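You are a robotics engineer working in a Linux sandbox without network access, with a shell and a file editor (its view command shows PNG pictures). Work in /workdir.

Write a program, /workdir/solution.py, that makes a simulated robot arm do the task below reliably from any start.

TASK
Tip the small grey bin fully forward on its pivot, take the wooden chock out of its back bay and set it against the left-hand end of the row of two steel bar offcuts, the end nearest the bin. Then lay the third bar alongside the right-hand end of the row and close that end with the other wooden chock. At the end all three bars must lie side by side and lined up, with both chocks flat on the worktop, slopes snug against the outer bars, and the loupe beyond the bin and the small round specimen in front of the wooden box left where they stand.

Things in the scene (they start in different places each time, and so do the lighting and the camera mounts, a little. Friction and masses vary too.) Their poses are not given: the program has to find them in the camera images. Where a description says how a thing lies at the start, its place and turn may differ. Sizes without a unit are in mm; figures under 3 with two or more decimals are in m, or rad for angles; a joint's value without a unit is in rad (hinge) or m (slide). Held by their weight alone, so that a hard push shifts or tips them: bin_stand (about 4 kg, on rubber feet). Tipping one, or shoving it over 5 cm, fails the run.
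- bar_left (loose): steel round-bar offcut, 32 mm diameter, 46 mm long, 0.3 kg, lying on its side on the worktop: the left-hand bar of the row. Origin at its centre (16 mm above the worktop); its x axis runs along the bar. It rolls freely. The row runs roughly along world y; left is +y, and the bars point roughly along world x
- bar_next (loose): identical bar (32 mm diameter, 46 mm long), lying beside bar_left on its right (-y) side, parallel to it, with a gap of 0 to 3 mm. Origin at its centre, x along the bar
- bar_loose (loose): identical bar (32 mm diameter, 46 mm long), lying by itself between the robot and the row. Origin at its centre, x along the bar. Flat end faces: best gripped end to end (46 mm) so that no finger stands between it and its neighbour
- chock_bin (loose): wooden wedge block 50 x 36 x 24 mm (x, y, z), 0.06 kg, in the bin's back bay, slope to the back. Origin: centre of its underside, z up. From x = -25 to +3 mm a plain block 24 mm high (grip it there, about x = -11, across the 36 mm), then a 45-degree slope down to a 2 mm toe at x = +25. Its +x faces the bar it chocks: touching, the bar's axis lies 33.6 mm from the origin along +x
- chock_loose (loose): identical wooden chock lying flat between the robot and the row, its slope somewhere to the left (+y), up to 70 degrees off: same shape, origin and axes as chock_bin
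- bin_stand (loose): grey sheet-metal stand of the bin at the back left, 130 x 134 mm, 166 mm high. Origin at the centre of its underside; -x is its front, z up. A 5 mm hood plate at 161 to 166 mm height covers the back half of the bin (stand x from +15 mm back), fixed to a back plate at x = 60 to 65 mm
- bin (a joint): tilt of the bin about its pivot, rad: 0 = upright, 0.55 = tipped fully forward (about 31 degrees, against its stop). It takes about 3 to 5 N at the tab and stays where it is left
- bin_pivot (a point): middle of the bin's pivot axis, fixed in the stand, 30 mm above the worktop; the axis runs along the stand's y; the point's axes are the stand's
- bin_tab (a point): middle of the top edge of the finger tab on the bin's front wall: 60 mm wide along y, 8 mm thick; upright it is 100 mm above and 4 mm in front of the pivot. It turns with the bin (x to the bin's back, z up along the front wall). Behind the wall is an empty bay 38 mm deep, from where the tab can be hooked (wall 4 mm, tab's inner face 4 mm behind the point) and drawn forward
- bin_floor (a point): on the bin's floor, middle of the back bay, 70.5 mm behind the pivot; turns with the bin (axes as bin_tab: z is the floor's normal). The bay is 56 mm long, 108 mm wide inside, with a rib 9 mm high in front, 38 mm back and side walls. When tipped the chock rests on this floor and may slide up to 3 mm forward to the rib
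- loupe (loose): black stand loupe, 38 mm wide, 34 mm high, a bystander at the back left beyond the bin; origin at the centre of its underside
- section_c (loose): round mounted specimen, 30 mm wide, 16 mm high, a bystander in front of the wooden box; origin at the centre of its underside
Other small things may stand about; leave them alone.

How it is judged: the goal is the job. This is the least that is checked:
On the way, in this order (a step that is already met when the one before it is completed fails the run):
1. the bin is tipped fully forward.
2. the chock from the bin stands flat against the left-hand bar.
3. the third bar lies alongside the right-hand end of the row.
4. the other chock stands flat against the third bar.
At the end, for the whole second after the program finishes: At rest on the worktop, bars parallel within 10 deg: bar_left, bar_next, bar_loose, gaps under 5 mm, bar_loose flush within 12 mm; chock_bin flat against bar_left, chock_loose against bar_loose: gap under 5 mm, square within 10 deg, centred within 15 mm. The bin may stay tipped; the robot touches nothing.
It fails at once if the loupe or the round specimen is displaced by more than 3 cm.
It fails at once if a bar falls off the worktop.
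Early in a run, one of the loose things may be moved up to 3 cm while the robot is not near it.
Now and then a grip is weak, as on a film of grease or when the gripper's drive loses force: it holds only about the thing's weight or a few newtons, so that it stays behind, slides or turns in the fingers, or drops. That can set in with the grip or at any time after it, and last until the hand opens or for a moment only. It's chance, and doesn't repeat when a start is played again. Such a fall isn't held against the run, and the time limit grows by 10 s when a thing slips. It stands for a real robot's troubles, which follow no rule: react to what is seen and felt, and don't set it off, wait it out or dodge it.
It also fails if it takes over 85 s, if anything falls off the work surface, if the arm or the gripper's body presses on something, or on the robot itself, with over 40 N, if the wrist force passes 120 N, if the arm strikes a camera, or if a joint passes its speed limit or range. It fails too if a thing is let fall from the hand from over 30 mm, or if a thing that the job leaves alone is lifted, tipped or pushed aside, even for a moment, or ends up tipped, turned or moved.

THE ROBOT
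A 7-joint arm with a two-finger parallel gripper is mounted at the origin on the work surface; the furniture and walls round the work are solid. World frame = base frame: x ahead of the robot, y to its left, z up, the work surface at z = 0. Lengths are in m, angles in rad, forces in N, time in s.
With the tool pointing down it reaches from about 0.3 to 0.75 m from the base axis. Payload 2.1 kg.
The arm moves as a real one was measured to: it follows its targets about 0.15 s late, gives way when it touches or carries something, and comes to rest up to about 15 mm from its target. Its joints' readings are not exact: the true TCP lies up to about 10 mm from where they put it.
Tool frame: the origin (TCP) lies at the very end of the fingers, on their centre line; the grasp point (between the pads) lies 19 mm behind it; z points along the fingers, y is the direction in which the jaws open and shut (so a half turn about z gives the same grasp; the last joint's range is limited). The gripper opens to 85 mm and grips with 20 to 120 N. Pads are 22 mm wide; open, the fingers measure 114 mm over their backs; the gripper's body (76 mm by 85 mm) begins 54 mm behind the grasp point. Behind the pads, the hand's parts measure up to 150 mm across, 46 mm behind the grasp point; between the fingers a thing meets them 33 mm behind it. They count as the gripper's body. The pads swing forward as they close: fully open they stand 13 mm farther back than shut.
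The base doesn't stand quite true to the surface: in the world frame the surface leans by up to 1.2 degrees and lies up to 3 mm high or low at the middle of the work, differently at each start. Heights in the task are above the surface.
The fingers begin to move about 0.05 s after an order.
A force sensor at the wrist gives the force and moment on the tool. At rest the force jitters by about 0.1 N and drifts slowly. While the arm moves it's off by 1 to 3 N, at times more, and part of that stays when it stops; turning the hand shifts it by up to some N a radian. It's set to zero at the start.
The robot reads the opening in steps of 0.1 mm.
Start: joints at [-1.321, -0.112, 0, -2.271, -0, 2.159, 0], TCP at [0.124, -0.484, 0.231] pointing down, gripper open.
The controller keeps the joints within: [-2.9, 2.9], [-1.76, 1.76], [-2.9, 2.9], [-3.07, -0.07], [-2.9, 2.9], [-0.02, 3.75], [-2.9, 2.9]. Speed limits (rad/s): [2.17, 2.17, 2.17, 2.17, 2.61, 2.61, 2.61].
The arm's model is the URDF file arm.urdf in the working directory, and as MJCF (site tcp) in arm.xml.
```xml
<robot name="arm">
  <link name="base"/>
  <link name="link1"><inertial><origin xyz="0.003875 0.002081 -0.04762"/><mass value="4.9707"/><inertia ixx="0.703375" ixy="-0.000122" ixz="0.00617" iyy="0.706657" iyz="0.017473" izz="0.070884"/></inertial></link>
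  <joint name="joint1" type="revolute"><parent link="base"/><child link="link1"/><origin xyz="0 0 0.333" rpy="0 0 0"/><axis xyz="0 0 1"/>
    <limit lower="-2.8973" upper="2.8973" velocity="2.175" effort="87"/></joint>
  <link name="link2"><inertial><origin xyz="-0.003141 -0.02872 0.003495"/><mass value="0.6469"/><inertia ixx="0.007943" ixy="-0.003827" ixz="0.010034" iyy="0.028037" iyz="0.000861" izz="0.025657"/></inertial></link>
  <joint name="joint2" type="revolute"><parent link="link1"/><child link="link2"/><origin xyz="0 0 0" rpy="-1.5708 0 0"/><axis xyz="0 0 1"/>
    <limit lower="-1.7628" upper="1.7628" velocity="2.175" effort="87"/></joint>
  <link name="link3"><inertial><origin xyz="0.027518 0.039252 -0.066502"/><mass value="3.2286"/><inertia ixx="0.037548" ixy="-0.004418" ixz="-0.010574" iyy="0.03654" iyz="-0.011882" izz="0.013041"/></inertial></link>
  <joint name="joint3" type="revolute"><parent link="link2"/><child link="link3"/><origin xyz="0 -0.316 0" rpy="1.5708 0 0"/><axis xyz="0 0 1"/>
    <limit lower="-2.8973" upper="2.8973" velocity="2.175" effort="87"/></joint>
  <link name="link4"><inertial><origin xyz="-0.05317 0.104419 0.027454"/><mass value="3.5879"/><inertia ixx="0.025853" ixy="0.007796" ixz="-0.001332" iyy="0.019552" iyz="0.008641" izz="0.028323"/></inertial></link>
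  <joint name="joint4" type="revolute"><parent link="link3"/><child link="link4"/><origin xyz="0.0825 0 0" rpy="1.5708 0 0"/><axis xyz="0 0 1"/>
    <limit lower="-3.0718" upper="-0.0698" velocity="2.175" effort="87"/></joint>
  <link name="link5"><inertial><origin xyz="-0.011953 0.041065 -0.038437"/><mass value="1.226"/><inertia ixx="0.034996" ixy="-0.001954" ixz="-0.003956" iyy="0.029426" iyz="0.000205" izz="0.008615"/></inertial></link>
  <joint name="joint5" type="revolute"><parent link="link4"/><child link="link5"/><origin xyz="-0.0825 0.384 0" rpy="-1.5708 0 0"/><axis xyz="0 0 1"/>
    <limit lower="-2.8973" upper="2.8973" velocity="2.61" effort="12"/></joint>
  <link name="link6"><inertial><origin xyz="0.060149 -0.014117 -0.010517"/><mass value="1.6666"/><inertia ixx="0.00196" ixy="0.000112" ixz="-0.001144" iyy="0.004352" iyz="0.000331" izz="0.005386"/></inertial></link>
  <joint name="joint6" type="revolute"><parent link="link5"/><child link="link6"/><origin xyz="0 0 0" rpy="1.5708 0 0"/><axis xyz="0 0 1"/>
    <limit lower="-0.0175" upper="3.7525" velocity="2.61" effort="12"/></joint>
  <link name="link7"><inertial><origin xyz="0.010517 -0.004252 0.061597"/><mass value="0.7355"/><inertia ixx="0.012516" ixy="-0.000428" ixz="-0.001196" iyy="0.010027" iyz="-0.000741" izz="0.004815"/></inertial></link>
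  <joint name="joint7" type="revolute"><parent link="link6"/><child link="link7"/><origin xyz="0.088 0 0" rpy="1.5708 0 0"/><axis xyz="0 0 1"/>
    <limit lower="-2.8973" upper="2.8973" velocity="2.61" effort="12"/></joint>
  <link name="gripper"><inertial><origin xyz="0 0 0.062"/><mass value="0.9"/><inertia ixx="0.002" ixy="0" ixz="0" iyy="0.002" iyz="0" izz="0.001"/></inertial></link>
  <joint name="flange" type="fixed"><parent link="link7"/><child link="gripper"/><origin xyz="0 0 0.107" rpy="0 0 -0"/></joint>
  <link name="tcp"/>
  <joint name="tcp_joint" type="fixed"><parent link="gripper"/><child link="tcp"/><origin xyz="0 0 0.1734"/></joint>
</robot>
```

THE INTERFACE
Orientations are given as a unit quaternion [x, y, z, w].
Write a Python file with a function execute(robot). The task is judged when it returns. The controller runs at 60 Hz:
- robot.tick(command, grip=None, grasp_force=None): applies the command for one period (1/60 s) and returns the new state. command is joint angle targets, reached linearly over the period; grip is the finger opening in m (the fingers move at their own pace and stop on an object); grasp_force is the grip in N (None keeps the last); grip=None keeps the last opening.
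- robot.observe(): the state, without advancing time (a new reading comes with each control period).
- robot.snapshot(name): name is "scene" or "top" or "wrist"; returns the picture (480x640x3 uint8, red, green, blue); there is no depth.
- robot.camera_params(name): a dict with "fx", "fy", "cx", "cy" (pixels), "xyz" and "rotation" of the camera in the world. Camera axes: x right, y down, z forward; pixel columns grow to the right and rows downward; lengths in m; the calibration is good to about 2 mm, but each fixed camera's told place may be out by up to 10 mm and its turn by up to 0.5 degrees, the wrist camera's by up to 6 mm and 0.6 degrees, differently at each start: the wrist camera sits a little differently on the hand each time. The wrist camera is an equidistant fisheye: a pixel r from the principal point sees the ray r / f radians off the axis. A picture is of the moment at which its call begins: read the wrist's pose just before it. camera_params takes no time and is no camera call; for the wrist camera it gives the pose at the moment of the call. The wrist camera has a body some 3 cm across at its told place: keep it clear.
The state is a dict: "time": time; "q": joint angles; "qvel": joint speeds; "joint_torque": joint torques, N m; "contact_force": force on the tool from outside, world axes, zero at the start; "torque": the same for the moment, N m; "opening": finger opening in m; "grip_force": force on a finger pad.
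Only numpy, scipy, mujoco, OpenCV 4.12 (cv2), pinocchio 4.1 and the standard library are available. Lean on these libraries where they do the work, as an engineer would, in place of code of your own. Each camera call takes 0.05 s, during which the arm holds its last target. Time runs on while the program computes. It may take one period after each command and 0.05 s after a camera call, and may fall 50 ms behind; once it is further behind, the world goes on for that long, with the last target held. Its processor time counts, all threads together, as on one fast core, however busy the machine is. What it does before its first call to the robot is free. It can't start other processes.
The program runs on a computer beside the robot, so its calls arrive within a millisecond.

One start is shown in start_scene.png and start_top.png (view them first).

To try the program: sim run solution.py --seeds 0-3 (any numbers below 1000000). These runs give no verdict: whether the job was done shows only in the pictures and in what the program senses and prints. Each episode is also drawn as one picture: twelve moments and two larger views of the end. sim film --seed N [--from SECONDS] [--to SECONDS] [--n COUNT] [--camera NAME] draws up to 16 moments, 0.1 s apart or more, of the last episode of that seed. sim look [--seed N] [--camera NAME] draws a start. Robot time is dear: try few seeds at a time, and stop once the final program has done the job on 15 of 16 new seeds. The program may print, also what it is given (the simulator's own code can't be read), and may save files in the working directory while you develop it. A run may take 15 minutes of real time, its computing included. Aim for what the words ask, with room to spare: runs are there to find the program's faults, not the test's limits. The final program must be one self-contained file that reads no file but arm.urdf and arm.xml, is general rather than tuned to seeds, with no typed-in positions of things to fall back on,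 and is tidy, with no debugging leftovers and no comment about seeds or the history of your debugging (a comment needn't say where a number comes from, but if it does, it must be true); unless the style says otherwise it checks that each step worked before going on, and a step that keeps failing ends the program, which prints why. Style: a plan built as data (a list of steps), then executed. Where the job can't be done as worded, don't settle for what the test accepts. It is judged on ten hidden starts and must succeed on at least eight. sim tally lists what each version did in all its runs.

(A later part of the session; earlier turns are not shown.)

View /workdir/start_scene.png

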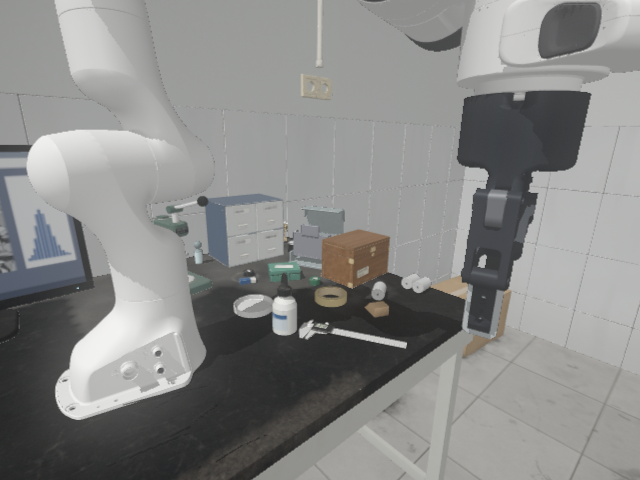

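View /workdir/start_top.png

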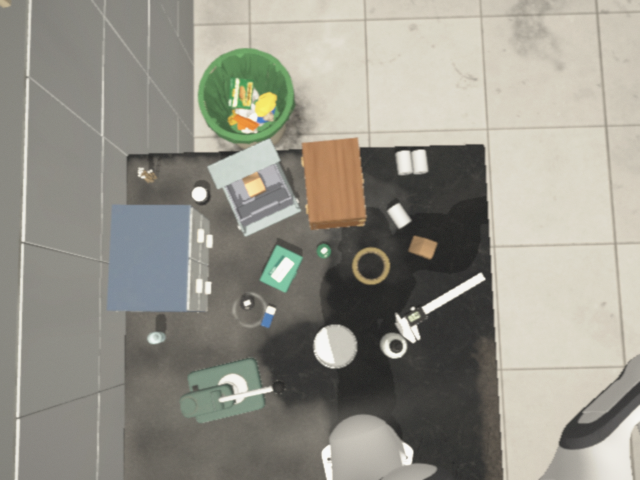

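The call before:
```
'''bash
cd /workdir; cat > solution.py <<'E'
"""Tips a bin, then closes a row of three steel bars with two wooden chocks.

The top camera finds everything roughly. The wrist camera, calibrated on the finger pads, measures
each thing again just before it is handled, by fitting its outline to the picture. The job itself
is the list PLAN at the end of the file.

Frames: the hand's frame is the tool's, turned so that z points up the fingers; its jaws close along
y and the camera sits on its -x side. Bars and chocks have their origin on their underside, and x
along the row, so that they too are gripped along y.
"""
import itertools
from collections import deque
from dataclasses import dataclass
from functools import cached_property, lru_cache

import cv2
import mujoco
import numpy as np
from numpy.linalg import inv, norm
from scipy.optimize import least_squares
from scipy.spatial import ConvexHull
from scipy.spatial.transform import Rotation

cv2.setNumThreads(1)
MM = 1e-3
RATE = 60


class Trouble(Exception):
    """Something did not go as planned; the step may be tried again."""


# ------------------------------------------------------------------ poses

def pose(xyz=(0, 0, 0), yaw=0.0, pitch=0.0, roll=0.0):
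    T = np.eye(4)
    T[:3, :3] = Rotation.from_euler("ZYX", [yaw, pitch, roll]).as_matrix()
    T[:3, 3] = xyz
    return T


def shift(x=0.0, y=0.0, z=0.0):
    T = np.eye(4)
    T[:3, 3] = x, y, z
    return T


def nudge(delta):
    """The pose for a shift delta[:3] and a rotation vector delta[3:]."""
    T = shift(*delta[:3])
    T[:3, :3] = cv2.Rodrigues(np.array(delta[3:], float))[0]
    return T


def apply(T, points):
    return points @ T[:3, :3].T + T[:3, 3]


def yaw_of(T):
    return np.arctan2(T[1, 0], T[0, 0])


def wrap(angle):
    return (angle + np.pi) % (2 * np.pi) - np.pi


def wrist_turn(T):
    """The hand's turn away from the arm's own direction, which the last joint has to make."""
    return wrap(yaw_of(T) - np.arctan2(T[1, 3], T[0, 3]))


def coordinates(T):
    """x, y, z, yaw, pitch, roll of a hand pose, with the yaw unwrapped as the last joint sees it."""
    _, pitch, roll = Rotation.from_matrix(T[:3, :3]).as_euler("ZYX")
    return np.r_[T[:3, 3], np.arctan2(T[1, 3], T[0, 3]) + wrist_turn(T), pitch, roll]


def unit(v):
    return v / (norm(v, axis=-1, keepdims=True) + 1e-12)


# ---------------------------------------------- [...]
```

View /workdir/dev/a.png

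```text
0 D 169 heel -15 shift -20 [0, 0, 0] 0.71 0.05
1 D 67 heel 88 shift 30 [6, 0, 0] 0.80 0.75
2 D 139 heel 13 shift 0 [0, 0, 0] 0.90 0.03
3 D 137 heel 13 shift 0 [0, 0, 0] 0.80 0.03
4 D 163 heel -7 shift 0 [0, 0, 0] 0.93 0.03
5 D 101 heel 49 shift 0 [10, 0, 0] 0.73 0.04
6 D 103 heel 51 shift 0 [0, 0, -14] 0.68 0.03
7 D 63 heel 87 shift 35 [6, 0, 0] 0.65 0.61
8 D 120 heel 28 shift 0 [0, 0, 0] 0.77 0.03
9 D 144 heel 7 shift 0 [0, 14, 0] 0.70 0.03
10 D 102 heel 46 shift 0 [6, 0, -35] 0.67 0.03
11 D 112 heel 49 shift 0 [0, 0, 0] 0.85 0.03
12 D 73 heel 76 shift 30 [6, 0, -6] 0.68 0.48
13 D 73 heel 86 shift 30 [6, 0, 0] 0.66 0.47
14 D 91 heel 63 shift 10 [6, 6, 0] 0.81 0.09
15 D 158 heel -0 shift 0 [0, 0, -6] 0.77 0.03
16 D 75 heel 78 shift 30 [6, 0, 0] 0.75 0.45
17 D 108 heel 50 shift 0 [6, 0, 0] 0.72 0.03
18 D 64 heel 82 shift 30 [6, 0, 0] 0.93 0.50
19 D 143 heel 8 shift 0 [0, 0, 0] 0.72 0.03
20 D 132 heel 19 shift 0 [0, 0, 0] 0.74 0.03
21 D 85 heel 62 shift 15 [6, 10, 0] 0.64 0.20
22 D 89 heel 58 shift 10 [6, 6, 0] 0.93 0.10
23 D 66 heel 72 shift 35 [6, 0, 0] 0.73 0.56
24 D 59 heel 93 shift 35 [6, 0, 0] 0.75 0.57
25 D 149 heel -5 shift -55 [10, None, 0] 0.67 0.67
26 D 92 heel 58 shift 0 [10, 0, 6] 0.72 0.05
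27 D 96 heel 49 shift 0 [6, 0, 0] 0.80 0.03
28 D 73 heel 78 shift 30 [6, None, None] 0.80 0.55
29 D 88 heel 62 shift 10 [6, 6, 0] 0.80 0.10
30 D 138 heel 11 shift 0 [0, 0, 0] 0.81 0.03
31 D 134 heel 11 shift 0 [0, 0, 0] 0.82 0.03
32 D 53 heel 96 shift 45 [6, 0, 0] 0.76 0.85
33 D 97 heel 55 shift 0 [6, 0, 0] 0.83 0.03
34 D 123 heel 30 shift 0 [0, 0, 0] 0.71 0.03
35 D 88 heel 60 shift 10 [6, 0, 0] 0.75 0.09
36 D 83 heel 68 shift 15 [6, 0, 0] 0.83 0.20
37 D 65 heel 83 shift 35 [6, 0, 0] 0.70 0.56
38 D 170 heel -11 shift -15 [0, 0, 0] 0.83 0.03
39 D 53 heel 101 shift 45 [6, None, None] 0.81 0.74
40 D 151 heel 6 shift 0 [6, 0, 0] 0.94 0.03
41 D 113 heel 39 shift 0 [0, 0, 0] 0.84 0.03
42 D 61 heel 90 shift 35 [6, 0, 0] 1.21 1.22
43 D 123 heel 30 shift 0 [0, 0, None] 1.40 0.05
44 D 69 heel 50 shift 25 [6, 0, 0] 0.81 0.81
45 D 43 heel 104 shift 55 [6, 0, 0] 0.85 0.98
46 D 148 heel 6 shift 0 [0, 0, 0] 0.84 0.03
47 D 69 heel 89 shift 30 [6, 0, 0] 1.05 0.73
```

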